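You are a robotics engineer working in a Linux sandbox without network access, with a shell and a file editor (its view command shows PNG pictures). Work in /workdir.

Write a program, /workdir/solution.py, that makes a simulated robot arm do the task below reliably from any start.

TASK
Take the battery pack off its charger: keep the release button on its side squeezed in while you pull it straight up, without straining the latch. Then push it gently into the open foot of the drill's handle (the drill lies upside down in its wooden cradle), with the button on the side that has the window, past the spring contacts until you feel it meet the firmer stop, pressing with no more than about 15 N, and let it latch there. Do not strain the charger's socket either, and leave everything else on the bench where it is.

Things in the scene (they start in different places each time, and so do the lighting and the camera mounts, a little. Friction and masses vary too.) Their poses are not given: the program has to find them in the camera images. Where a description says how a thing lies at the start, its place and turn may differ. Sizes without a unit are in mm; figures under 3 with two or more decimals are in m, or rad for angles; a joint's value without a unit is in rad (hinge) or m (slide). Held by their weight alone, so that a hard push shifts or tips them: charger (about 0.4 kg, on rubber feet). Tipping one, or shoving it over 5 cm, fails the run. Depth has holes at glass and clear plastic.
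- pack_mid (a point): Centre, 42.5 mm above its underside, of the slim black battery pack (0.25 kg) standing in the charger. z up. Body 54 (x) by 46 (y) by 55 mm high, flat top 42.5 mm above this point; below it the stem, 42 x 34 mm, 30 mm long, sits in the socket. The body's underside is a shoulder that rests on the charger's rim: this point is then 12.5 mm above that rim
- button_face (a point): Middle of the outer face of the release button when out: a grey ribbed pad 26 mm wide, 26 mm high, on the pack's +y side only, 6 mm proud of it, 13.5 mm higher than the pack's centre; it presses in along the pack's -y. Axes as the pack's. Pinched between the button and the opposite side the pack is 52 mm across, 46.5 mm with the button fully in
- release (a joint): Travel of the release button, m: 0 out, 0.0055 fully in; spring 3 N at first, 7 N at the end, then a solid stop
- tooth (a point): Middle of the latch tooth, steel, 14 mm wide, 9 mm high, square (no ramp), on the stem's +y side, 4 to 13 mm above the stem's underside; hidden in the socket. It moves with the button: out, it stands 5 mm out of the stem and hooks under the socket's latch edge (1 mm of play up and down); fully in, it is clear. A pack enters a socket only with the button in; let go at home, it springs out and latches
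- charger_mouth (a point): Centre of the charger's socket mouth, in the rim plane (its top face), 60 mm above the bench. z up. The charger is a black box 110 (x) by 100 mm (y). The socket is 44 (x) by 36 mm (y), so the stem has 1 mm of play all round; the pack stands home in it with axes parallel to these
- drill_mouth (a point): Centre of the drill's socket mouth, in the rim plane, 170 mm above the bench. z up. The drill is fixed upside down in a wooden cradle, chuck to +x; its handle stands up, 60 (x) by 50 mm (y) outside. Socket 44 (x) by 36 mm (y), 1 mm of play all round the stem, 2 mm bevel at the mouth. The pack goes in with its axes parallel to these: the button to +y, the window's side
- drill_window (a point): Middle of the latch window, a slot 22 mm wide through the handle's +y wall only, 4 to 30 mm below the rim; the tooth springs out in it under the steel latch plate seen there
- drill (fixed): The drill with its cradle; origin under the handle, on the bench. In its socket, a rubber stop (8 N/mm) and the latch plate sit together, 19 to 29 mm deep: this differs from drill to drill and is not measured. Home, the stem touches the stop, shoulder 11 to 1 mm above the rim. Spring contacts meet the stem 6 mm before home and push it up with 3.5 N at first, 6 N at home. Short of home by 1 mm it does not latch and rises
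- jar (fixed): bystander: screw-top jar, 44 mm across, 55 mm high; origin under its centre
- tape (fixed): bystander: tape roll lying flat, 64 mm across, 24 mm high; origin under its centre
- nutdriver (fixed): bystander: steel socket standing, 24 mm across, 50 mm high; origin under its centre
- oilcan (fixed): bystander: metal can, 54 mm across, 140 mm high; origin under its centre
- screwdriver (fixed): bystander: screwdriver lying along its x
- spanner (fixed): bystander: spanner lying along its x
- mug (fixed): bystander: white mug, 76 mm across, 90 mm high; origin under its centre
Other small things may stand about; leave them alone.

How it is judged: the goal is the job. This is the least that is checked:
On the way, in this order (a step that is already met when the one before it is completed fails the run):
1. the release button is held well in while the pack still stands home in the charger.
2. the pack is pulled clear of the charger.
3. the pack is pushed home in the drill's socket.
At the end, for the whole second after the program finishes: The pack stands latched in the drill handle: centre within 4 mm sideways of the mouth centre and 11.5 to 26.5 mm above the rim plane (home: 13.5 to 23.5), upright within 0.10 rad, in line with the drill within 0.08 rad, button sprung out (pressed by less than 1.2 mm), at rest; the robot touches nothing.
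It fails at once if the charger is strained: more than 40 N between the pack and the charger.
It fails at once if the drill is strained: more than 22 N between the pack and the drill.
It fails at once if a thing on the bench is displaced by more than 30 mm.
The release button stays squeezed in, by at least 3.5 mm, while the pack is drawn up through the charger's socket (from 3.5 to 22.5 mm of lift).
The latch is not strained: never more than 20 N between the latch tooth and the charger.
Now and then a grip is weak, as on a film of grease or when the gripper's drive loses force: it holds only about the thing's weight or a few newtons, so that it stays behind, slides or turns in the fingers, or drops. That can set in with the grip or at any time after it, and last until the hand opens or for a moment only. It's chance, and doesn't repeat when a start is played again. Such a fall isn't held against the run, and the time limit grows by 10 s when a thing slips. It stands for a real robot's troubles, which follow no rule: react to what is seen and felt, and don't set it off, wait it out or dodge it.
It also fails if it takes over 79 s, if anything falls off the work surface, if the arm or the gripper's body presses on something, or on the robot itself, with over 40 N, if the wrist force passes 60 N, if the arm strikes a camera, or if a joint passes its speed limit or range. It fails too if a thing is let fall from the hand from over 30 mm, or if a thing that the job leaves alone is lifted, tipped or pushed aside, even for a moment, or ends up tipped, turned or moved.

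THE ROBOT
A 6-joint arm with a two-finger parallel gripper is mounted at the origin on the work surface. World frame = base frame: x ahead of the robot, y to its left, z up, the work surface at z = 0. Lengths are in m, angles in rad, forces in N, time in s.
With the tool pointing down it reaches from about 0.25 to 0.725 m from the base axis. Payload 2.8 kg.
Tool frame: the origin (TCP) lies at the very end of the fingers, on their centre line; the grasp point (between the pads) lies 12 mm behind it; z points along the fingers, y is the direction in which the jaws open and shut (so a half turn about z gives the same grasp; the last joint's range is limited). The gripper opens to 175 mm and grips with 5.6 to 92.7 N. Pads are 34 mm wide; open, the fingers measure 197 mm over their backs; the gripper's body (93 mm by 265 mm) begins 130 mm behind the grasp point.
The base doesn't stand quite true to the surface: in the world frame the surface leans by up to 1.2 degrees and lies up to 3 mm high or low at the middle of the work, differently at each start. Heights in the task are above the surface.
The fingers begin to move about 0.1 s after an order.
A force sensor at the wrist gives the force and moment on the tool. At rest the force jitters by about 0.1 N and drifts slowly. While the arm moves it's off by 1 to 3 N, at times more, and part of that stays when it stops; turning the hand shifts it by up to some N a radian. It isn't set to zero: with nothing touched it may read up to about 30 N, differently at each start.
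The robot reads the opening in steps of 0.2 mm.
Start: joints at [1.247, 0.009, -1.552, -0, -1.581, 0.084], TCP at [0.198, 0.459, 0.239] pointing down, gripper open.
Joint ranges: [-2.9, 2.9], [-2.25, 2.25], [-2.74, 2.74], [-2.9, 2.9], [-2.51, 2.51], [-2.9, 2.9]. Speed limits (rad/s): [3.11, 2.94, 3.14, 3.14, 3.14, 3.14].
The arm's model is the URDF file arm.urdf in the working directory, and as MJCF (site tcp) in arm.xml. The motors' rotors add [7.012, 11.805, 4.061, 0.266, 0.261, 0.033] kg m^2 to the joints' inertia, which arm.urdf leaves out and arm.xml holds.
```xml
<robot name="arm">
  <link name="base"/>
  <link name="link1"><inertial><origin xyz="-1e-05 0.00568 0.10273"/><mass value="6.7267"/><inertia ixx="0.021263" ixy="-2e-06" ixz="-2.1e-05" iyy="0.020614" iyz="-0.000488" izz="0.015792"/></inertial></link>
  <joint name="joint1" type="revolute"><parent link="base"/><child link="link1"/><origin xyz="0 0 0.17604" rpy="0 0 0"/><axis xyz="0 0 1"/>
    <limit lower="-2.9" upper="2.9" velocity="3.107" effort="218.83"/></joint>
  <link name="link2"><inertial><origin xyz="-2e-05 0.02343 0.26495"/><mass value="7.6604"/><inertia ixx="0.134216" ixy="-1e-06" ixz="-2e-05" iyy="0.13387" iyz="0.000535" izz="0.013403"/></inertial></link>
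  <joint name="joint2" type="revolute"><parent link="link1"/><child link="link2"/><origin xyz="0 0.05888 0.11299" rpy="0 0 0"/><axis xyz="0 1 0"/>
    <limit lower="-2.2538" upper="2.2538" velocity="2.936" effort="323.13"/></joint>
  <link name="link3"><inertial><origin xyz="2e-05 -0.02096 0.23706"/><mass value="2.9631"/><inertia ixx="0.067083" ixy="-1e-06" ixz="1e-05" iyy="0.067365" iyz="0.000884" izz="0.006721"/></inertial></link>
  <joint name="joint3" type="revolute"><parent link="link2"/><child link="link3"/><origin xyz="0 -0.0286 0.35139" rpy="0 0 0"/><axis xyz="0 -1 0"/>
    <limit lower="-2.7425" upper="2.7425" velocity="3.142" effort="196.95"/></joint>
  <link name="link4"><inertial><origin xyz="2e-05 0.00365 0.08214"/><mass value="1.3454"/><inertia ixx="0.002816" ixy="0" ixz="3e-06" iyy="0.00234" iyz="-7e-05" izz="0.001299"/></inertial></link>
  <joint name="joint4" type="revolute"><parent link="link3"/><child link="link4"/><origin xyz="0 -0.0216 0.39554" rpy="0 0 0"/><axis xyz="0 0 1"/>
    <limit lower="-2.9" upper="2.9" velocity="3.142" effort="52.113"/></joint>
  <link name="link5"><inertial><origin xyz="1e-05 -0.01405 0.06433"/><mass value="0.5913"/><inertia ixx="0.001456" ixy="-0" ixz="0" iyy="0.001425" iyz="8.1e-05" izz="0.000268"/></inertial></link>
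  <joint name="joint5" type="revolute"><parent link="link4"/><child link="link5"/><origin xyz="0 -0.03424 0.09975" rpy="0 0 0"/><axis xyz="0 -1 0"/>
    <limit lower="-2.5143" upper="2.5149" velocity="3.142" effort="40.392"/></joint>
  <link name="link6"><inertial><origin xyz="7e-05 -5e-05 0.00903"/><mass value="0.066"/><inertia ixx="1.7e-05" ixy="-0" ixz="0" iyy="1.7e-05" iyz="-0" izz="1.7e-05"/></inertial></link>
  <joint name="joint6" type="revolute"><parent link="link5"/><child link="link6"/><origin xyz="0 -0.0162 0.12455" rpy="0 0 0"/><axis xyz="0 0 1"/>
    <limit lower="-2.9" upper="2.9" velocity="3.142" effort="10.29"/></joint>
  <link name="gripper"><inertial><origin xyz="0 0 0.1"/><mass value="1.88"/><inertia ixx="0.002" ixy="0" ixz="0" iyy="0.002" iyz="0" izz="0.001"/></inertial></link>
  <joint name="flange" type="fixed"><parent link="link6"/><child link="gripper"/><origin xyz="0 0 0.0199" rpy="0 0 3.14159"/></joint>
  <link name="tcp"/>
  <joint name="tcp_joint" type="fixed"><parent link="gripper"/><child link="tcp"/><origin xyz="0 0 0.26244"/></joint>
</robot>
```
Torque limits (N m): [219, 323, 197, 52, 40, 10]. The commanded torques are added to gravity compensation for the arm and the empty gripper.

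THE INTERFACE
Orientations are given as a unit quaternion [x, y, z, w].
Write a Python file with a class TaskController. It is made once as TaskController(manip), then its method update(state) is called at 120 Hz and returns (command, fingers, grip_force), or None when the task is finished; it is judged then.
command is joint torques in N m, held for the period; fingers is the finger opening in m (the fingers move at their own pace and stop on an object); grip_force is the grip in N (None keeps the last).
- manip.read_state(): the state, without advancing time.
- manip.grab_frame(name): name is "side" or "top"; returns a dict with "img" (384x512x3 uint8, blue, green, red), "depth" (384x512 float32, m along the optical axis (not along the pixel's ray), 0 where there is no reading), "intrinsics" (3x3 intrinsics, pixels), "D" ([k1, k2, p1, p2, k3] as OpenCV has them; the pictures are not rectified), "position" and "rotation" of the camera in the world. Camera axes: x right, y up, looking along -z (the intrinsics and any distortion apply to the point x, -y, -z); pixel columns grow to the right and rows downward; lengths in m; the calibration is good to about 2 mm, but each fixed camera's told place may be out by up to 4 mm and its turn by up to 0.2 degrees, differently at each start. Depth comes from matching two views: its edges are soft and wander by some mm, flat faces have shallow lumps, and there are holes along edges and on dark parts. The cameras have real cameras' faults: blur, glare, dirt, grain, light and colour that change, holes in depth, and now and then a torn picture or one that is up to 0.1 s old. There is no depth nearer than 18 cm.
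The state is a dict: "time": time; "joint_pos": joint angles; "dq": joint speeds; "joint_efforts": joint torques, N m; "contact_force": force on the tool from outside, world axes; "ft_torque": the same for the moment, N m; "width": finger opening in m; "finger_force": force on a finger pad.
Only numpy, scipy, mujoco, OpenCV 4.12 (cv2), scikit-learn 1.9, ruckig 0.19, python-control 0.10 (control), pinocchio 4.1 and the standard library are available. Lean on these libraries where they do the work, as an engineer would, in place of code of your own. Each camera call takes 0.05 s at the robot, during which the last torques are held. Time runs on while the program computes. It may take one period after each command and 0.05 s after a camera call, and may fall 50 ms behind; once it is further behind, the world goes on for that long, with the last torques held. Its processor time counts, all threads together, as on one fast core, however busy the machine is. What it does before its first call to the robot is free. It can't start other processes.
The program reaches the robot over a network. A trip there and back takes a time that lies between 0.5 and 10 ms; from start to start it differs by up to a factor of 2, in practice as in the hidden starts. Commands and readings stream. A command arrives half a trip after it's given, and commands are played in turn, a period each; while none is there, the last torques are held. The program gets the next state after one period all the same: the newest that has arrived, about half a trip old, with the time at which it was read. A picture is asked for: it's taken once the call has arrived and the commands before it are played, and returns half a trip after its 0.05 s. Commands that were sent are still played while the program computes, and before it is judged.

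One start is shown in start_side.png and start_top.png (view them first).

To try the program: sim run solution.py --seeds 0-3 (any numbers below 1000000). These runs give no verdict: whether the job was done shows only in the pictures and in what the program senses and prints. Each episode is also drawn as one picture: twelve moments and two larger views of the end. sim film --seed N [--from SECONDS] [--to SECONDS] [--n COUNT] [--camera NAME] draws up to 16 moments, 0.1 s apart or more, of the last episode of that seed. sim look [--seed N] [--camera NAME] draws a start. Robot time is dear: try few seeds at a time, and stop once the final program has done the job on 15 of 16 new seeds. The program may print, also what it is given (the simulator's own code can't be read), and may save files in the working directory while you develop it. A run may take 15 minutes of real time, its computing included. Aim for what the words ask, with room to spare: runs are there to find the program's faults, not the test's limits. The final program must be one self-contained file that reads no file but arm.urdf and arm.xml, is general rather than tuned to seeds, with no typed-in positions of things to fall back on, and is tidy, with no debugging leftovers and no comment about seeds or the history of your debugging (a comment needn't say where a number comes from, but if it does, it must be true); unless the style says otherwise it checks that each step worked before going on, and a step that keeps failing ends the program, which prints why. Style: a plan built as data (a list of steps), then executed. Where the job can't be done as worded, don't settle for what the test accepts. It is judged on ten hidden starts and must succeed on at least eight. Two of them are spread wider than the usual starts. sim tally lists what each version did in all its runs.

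```bash
cd /workdir; ls -la; cat arm.xml; sim --help; nproc
```

View /workdir/start_side.png

View /workdir/start_top.png

```text
total 468
drwxr-xr-x  3 agent agent   4096 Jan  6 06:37 .
drwxr-xr-x 23 root  root    4096 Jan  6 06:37 ..
-rw-r--r--  1 agent agent   3052 Jan  1  1970 arm.urdf
-rw-r--r--  1 agent agent   2090 Jan  1  1970 arm.xml
drwxr-xr-x  2 agent agent   4096 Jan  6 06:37 pics
-rw-r--r--  1 agent agent 210404 Jan  1  1970 start_side.png
-rw-r--r--  1 agent agent 243749 Jan  1  1970 start_top.png
<mujoco model="arm">
  <compiler angle="radian" eulerseq="XYZ"/>
  <worldbody>
    <body name="link1" pos="0 0 0.17604" euler="0 0 0">
      <joint name="joint1" axis="0 0 1" range="-2.9 2.9" armature="7.01"/>
      <inertial pos="-1e-05 0.00568 0.10273" mass="6.7267" fullinertia="0.021263 0.020614 0.015792 -2e-06 -2.1e-05 -0.000488"/>
      <body name="link2" pos="0 0.05888 0.11299" euler="0 0 0">
        <joint name="joint2" axis="0 1 0" range="-2.2538 2.2538" armature="11.8"/>
        <inertial pos="-2e-05 0.02343 0.26495" mass="7.6604" fullinertia="0.134216 0.13387 0.013403 -1e-06 -2e-05 0.000535"/>
        <body name="link3" pos="0 -0.0286 0.35139" euler="0 0 0">
          <joint name="joint3" axis="0 -1 0" range="-2.7425 2.7425" armature="4.06"/>
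          <inertial pos="2e-05 -0.02096 0.23706" mass="2.9631" fullinertia="0.067083 0.067365 0.006721 -1e-06 1e-05 0.000884"/>
          <body name="link4" pos="0 -0.0216 0.39554" euler="0 0 0">
            <joint name="joint4" axis="0 0 1" range="-2.9 2.9" armature="0.266"/>
            <inertial pos="2e-05 0.00365 0.08214" mass="1.3454" fullinertia="0.002816 0.00234 0.001299 0 3e-06 -7e-05"/>
            <body name="link5" pos="0 -0.03424 0.09975" euler="0 0 0">
              <joint name="joint5" axis="0 -1 0" range="-2.5143 2.5149" armature="0.261"/>
              <inertial pos="1e-05 -0.01405 0.06433" mass="0.5913" fullinertia="0.001456 0.001425 0.000268 -0 0 8.1e-05"/>
              <body name="link6" pos="0 -0.0162 0.12455" euler="0 0 0">
                <joint name="joint6" axis="0 0 1" range="-2.9 2.9" armature="0.0325"/>
                <inertial pos="7e-05 -5e-05 0.00903" mass="0.066" fullinertia="1.7e-05 1.7e-05 1.7e-05 -0 0 -0"/>
                <body name="gripper" pos="0 0 0.0199" euler="0 0 3.14159">
                  <inertial pos="0 0 0.100" mass="1.88" diaginertia="0.002 0.002 0.001"/>
                  <site name="tcp" pos="0 0 0.26244"/>
                </body>
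              </body>
            </body>
          </body>
        </body>
      </body>
    </body>
  </worldbody>
</mujoco>usage: sim [-h] {run,look,film,tally} ...

positional arguments:
  {run,look,film,tally}

options:
  -h, --help            show this help message and exit
4
```

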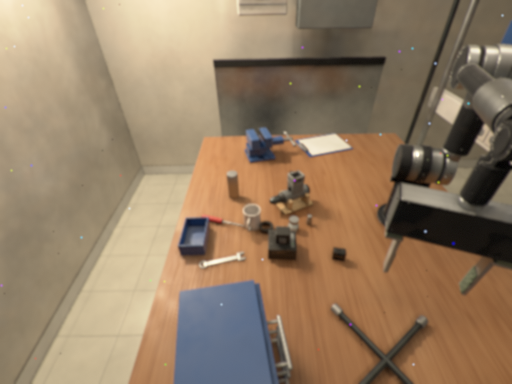

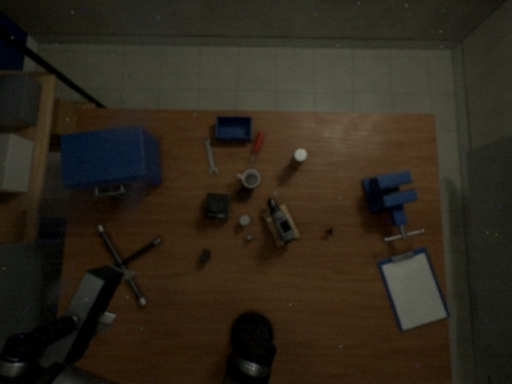

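```bash
cd /workdir; sim run --help; sim look --help; sim film --help; ls pics; python -V; python -c "import matplotlib; print(matplotlib.__version__)"; cat arm.urdf | head -5
```

```text
usage: sim run [-h] [--seeds SEEDS] [--film] program

positional arguments:
  program

options:
  -h, --help     show this help message and exit
  --seeds SEEDS
  --film
usage: sim look [-h] [--seed SEED] [--camera CAMERA]

options:
  -h, --help       show this help message and exit
  --seed SEED
  --camera CAMERA
usage: sim film [-h] [--seed SEED] [--from START] [--to STOP] [--n N]
                [--camera CAMERA]

options:
  -h, --help       show this help message and exit
  --seed SEED
  --from START
  --to STOP
  --n N
  --camera CAMERA
Python 3.13.15
3.11.2
<robot name="arm">
  <link name="base"/>
  <link name="link1"><inertial><origin xyz="-1e-05 0.00568 0.10273"/><mass value="6.7267"/><inertia ixx="0.021263" ixy="-2e-06" ixz="-2.1e-05" iyy="0.020614" iyz="-0.000488" izz="0.015792"/></inertial></link>
  <joint name="joint1" type="revolute"><parent link="base"/><child link="link1"/><origin xyz="0 0 0.17604" rpy="0 0 0"/><axis xyz="0 0 1"/>
    <limit lower="-2.9" upper="2.9" velocity="3.107" effort="218.83"/></joint>
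```

```bash
cd /workdir; mkdir -p data dev; cat > dev/cap.py <<'E'
import numpy as np, pickle, os, time
class TaskController:
    def __init__(s, m):
        s.m=m; s.q0=None; s.fr=[]; s.n=0; s.log=[]
    def update(s, st):
        if s.q0 is None: s.q0=np.array(st['joint_pos']); print(st)
        s.n+=1; s.log.append(st)
        if s.n%6==0:
            name=['side','top'][(s.n//6)%2]
            f=s.m.grab_frame(name); f['name']=name; f['t']=st['time']; s.fr.append(f)
        if len(s.fr)>=24:
            k=len([f for f in os.listdir('data') if f.startswith('cap')])
            pickle.dump((s.fr,s.log),open('data/cap_%d.pkl'%int(time.time()*1000),'wb')); print(st); return None
        kp=np.array([800,800,500,60,60,10.]);kd=np.array([100,100,50,4,4,.5])
        return kp*(s.q0-st['joint_pos'])-kd*np.array(st['dq']), .1, None
E
time sim run dev/cap.py --seeds 0-3; ls data pics
```

```text
seed 0: ran (3.99 s)
  peaks (forces smoothed over 0.04 s; joint_speed as a share of its limit): {'wrist_N': 0.04, 'joint_speed': 0.0}
  printed:
    {'time': 0.0, 'joint_pos': array([ 1.24658690e+00,  8.92197876e-03, -1.55297319e+00,  1.18655753e-04,
           -1.58089295e+00,  8.35639251e-02]), 'dq': array([ 1.40449252e-03, -8.11923326e-04, -2.83701979e-03, -1.17559776e-03,
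           -2.33483207e-03, -9.23076695e-05]), 'joint_efforts': array([-4.59710954e-02, -2.63646567e+01,  2.56006161e+01, -1.22294721e+00,
           -5.52908670e-02,  1.44789391e-03]), 'contact_force': array([ 2.63573342,  5.02565774, -8.41541066]), 'ft_torque': array([ 0.12027276, -0.1533369 , -0.05335283]), 'finger_force': 0.0, 'width': 0.17504699999999998}
    {'time': 2.6333, 'joint_pos': array([ 1.24661393e+00,  8.93298566e-03, -1.55299698e+00,  1.03901072e-04,
           -1.58088520e+00,  8.36027707e-02]), 'dq': array([ 0.00444846, -0.00270114,  0.00142717, -0.00255402,  0.00036101,
            0.00189367]), 'joint_efforts': array([ 1.77048887e-01, -2.62449046e+01,  2.54364639e+01, -1.20738987e+00,
           -6.74522582e-02, -6.04398728e-03]), 'contact_force': array([ 2.47408953,  5.26076328, -8.26462374]), 'ft_torque': array([ 0.12359443, -0.16035201, -0.05515881]), 'finger_force': 0.0, 'width': 0.10009799999999999}
seed 1: ran (3.95 s)
  peaks (forces smoothed over 0.04 s; joint_speed as a share of its limit): {'wrist_N': 0.05, 'joint_speed': 0.0}
  printed:
    {'time': 0.0, 'joint_pos': array([ 1.24661005e+00,  8.92682051e-03, -1.55299646e+00,  1.06698703e-04,
           -1.58089876e+00,  8.36084826e-02]), 'dq': array([-0.00052713,  0.00054974, -0.00242468, -0.00012961,  0.00303866,
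            0.00234457]), 'joint_efforts': array([-4.42542869e-01, -2.57129140e+01,  2.56694963e+01, -1.27696244e+00,
            2.90456408e-02,  3.62571860e-03]), 'contact_force': array([ 0.73729135, -4.81978383, -2.1708012 ]), 'ft_torque': array([-0.04727438,  0.02296763, -0.05915546]), 'finger_force': 0.0, 'width': 0.17504699999999998}
    {'time': 2.5917, 'joint_pos': array([ 1.24659325e+00,  8.91780328e-03, -1.55300143e+00,  1.20809985e-04,
           -1.58091832e+00,  8.36000438e-02]), 'dq': array([-0.00096404, -0.00169476,  0.00045676, -0.00045347,  0.00028998,
           -0.00127971]), 'joint_efforts': array([-7.57473664e-01, -2.56343907e+01,  2.55236893e+01, -1.27648833e+00,
            1.83345681e-02,  1.64536063e-03]), 'contact_force': array([ 0.76713108, -4.68850365, -2.22161321]), 'ft_torque': array([-0.0465437 ,  0.01935909, -0.06049674]), 'finger_force': 0.0, 'width': 0.10009799999999999}
seed 2: ran (3.96 s)
  peaks (forces smoothed over 0.04 s; joint_speed as a share of its limit): {'wrist_N': 0.05, 'joint_speed': 0.0}
  printed:
    {'time': 0.0, 'joint_pos': array([ 1.24662484e+00,  8.94069829e-03, -1.55298613e+00,  1.15614113e-04,
           -1.58090393e+00,  8.36221502e-02]), 'dq': array([-0.0008756 , -0.00119424,  0.00173818,  0.0009943 ,  0.00168349,
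           -0.0021491 ]), 'joint_efforts': array([ 5.01010967e-02, -2.65225655e+01,  2.55837508e+01, -1.20967704e+00,
           -7.33162651e-02, -2.78145580e-03]), 'contact_force': array([-0.19742657, -1.81305949, -7.22950986]), 'ft_torque': array([ 0.06839932,  0.09595543, -0.02517466]), 'finger_force': 0.0, 'width': 0.17504699999999998}
    {'time': 2.5917, 'joint_pos': array([ 1.24661445e+00,  8.93163905e-03, -1.55302652e+00,  1.12355566e-04,
           -1.58088486e+00,  8.36062891e-02]), 'dq': array([ 0.00269409, -0.0002066 , -0.00029531,  0.00061213, -0.00324048,
           -0.0011227 ]), 'joint_efforts': array([ 6.05780566e-02, -2.62289755e+01,  2.55563378e+01, -1.20041935e+00,
           -8.21549435e-02,  1.41356149e-03]), 'contact_force': array([-0.11835551, -1.88975884, -7.2108067 ]), 'ft_torque': array([ 0.07519689,  0.09406652, -0.02716823]), 'finger_force': 0.0, 'width': 0.10009799999999999}
seed 3: ran (3.96 s)
  peaks (forces smoothed over 0.04 s; joint_speed as a share of its limit): {'wrist_N': 0.04, 'joint_speed': 0.0}
  printed:
    {'time': 0.0, 'joint_pos': array([ 1.24660110e+00,  8.93588427e-03, -1.55300283e+00,  1.05820260e-04,
           -1.58086444e+00,  8.35992226e-02]), 'dq': array([-0.00133549,  0.0014529 ,  0.00026684,  0.00155058, -0.00056043,
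           -0.0014898 ]), 'joint_efforts': array([ 5.01047199e-01, -2.64275074e+01,  2.55901510e+01, -1.11876583e+00,
           -5.95617208e-02, -5.08176442e-04]), 'contact_force': array([2.38085721, 0.01410266, 0.26858616]), 'ft_torque': array([-0.00211412, -0.03109943, -0.0127836 ]), 'finger_force': 0.0, 'width': 0.17504699999999998}
    {'time': 2.5917, 'joint_pos': array([ 1.24658581e+00,  8.90965607e-03, -1.55300600e+00,  1.01929988e-04,
           -1.58089423e+00,  8.35791587e-02]), 'dq': array([-0.000993  ,  0.00056391,  0.00158878, -0.00015608,  0.00316632,
            0.00126576]), 'joint_efforts': array([ 5.48385024e-01, -2.64429954e+01,  2.55103399e+01, -1.11918494e+00,
           -6.77381885e-02, -1.98575259e-03]), 'contact_force': array([ 2.2806535 , -0.05160243,  0.16100612]), 'ft_torque': array([ 0.000363  , -0.0349537 , -0.01083373]), 'finger_force': 0.0, 'width': 0.10009799999999999}
seed 0 drawn, picture: /workdir/pics/film_4_0.png
seed 1 drawn, picture: /workdir/pics/film_4_1.png
seed 2 drawn, picture: /workdir/pics/film_4_2.png
seed 3 drawn, picture: /workdir/pics/film_4_3.png
4 run
data:
cap_1799217512969.pkl
cap_1799217513138.pkl
cap_1799217513398.pkl
cap_1799217513684.pkl

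pics:
film_4_0.png
film_4_1.png
film_4_2.png
film_4_3.png

real	0m12.917s
user	0m0.022s
sys	0m0.004s
```

```bash
cd /workdir; cat > dev/v.py <<'E'
import pickle,glob,numpy as np,cv2
np.set_printoptions(precision=4,suppress=True)
for i,p in enumerate(sorted(glob.glob('data/cap*'))):
    fr,log=pickle.load(open(p,'rb'))
    rows=[]
    for n in ['side','top']:
        F=[f for f in fr if f['name']==n]
        f=F[0]
        print(i,n,f['intrinsics'],f['D'],f['position'],f['rotation'],sep='\n') if i==0 else print(i,n,f['position'],f['D'],f['intrinsics'][0])
        im=np.median([f['img'] for f in F],0)
        im=np.clip(im*110/np.median(im),0,255).astype(np.uint8)
        D=np.array([f['depth'] for f in F]);D[D==0]=np.nan
        d=np.nan_to_num(np.nanmedian(D,0))
        dv=cv2.applyColorMap(np.clip((d-0.8)/1.2*255,0,255).astype(np.uint8),cv2.COLORMAP_TURBO);dv[d==0]=0
        rows.append(np.hstack([f['img'],im,dv]))
    cv2.imwrite(f'pics/cap{i}.png',np.vstack(rows))
E
python dev/v.py 2>/dev/null
```

View /workdir/pics/film_4_0.png

View /workdir/pics/cap0.png

```text
0
side
[[267.2      0.     259.8429]
 [  0.     267.2    192.6429]
 [  0.       0.       1.    ]]
[-0.0207  0.      0.      0.      0.    ]
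[0.5836 0.8788 0.8308]
[-0.0107  0.4453  0.8953 -0.0078]
0
top
[[277.5893   0.     257.548 ]
 [  0.     277.5893 188.236 ]
 [  0.       0.       1.    ]]
[0. 0. 0. 0. 0.]
[ 0.4607 -0.0302  1.2729]
[ 0.0505 -0.0395 -0.6976  0.7136]
1 side [0.613  0.8662 0.8778] [-0.0207  0.      0.      0.      0.    ] [267.2      0.     259.8429]
1 top [ 0.4672 -0.0245  1.2782] [0. 0. 0. 0. 0.] [277.5893   0.     257.548 ]
2 side [0.6336 0.8774 0.8429] [-0.0207  0.      0.      0.      0.    ] [267.2      0.     259.8429]
2 top [ 0.4833 -0.0228  1.2769] [0. 0. 0. 0. 0.] [277.5893   0.     257.548 ]
3 side [0.6207 0.8523 0.8413] [-0.0207  0.      0.      0.      0.    ] [267.2      0.     259.8429]
3 top [ 0.4786 -0.0476  1.2538] [0. 0. 0. 0. 0.] [277.5893   0.     257.548 ]
```

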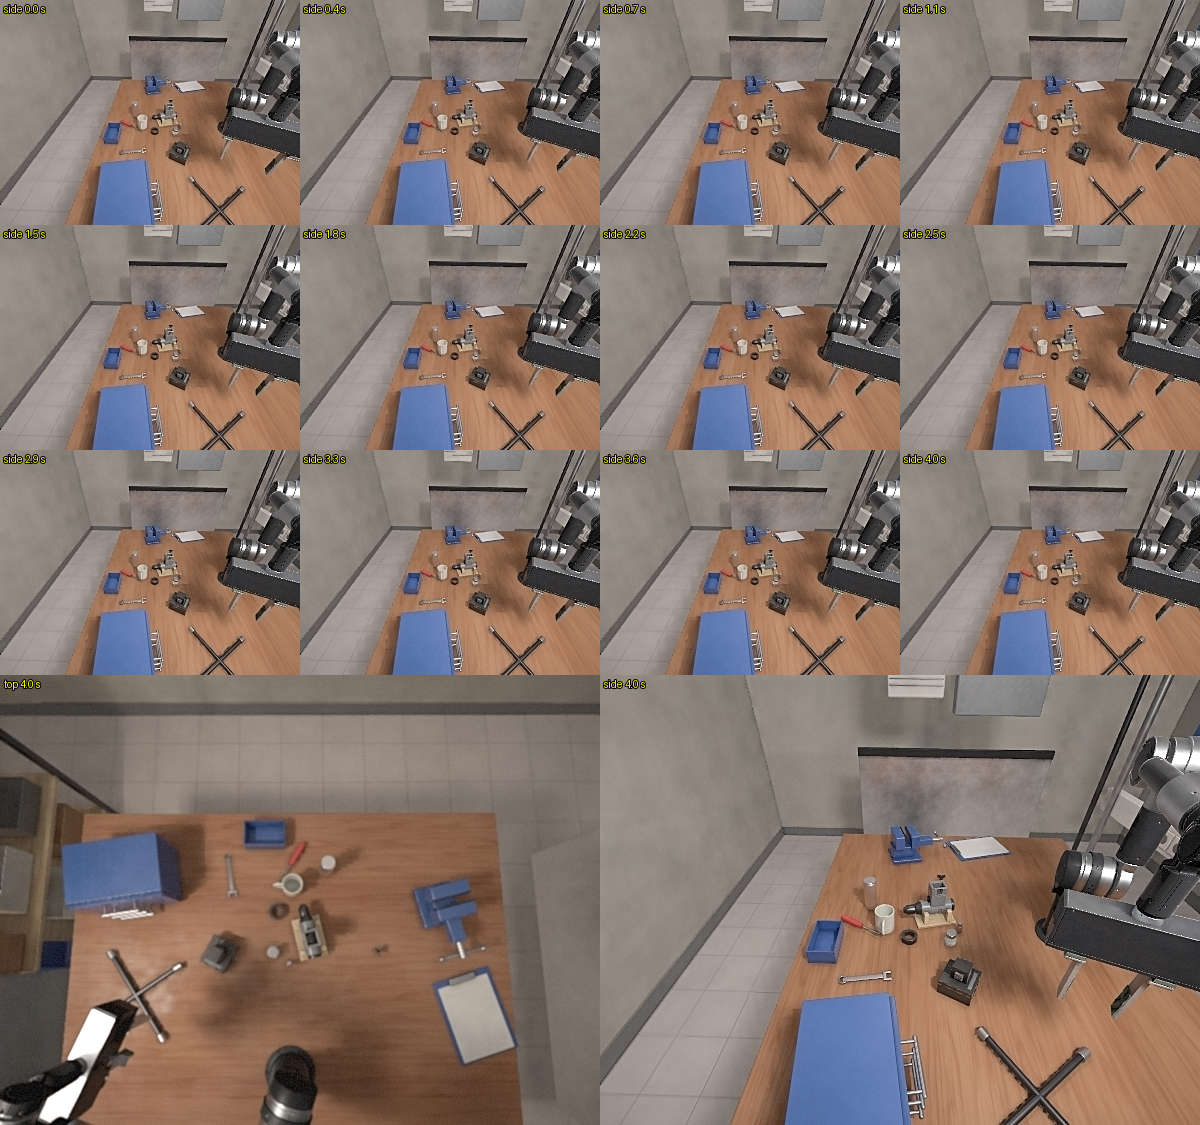

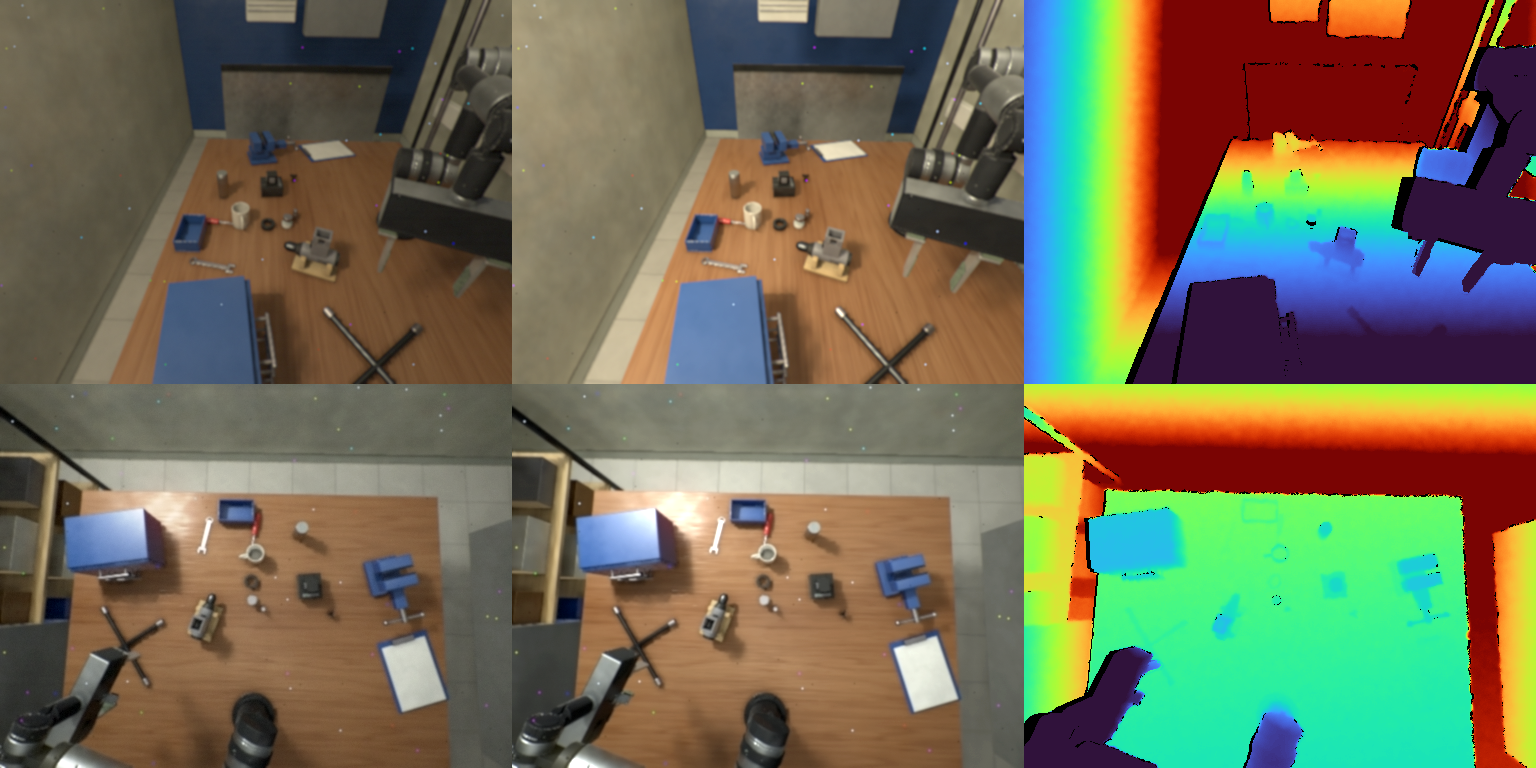

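```bash
cd /workdir; cat > dev/v2.py <<'E'
import pickle,glob,numpy as np,cv2,warnings,sys
warnings.simplefilter('ignore')
from scipy.spatial.transform import Rotation as R
def cloud(f,d):
    K=f['intrinsics'];v,u=np.mgrid[:384,:512]
    n=cv2.undistortPoints(np.stack([u,v],-1).reshape(-1,1,2).astype(np.float64),K,np.array(f['D'])).reshape(384,512,2)
    P=np.stack([n[...,0]*d,-n[...,1]*d,-d],-1)
    return P@R.from_quat(f['rotation']).as_matrix().T+f['position']
for i,p in enumerate(sorted(glob.glob('data/cap*'))):
    fr,log=pickle.load(open(p,'rb'))
    rows=[]
    for n in ['side','top']:
        F=[f for f in fr if f['name']==n]
        f=F[0]
        im=np.median([f['img'] for f in F],0)
        im=np.clip((im/np.median(im)*0.4)**0.7*255,0,255).astype(np.uint8)
        D=np.array([f['depth'] for f in F]);D[D==0]=np.nan
        d=np.nanmedian(D,0)
        P=cloud(f,d)
        print(n,np.nanmedian(np.nanstd(D,0)[170:260,200:330]))
        dv=cv2.applyColorMap(np.clip((np.nan_to_num(P[...,2])+.02)/.21*255,0,255).astype(np.uint8),cv2.COLORMAP_TURBO);dv[np.isnan(d)]=0
        sl=np.s_[155:295,190:360] if n=='side' else np.s_[140:280,175:345]
        rows.append(np.hstack([cv2.resize(im[sl],None,fx=5,fy=5,interpolation=cv2.INTER_CUBIC),cv2.resize(dv[sl],None,fx=5,fy=5,interpolation=0)]))
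    cv2.imwrite(f'pics/cap{i}.png',np.vstack(rows))
E
python dev/v2.py
```

View /workdir/pics/cap0.png

View /workdir/pics/cap1.png

View /workdir/pics/cap2.png

View /workdir/pics/cap3.png

```text
side 0.0040443037
top 0.0039306968
side 0.0040429626
top 0.0038614906
side 0.0038779853
top 0.0038434116
side 0.003863989
top 0.0037516481
```

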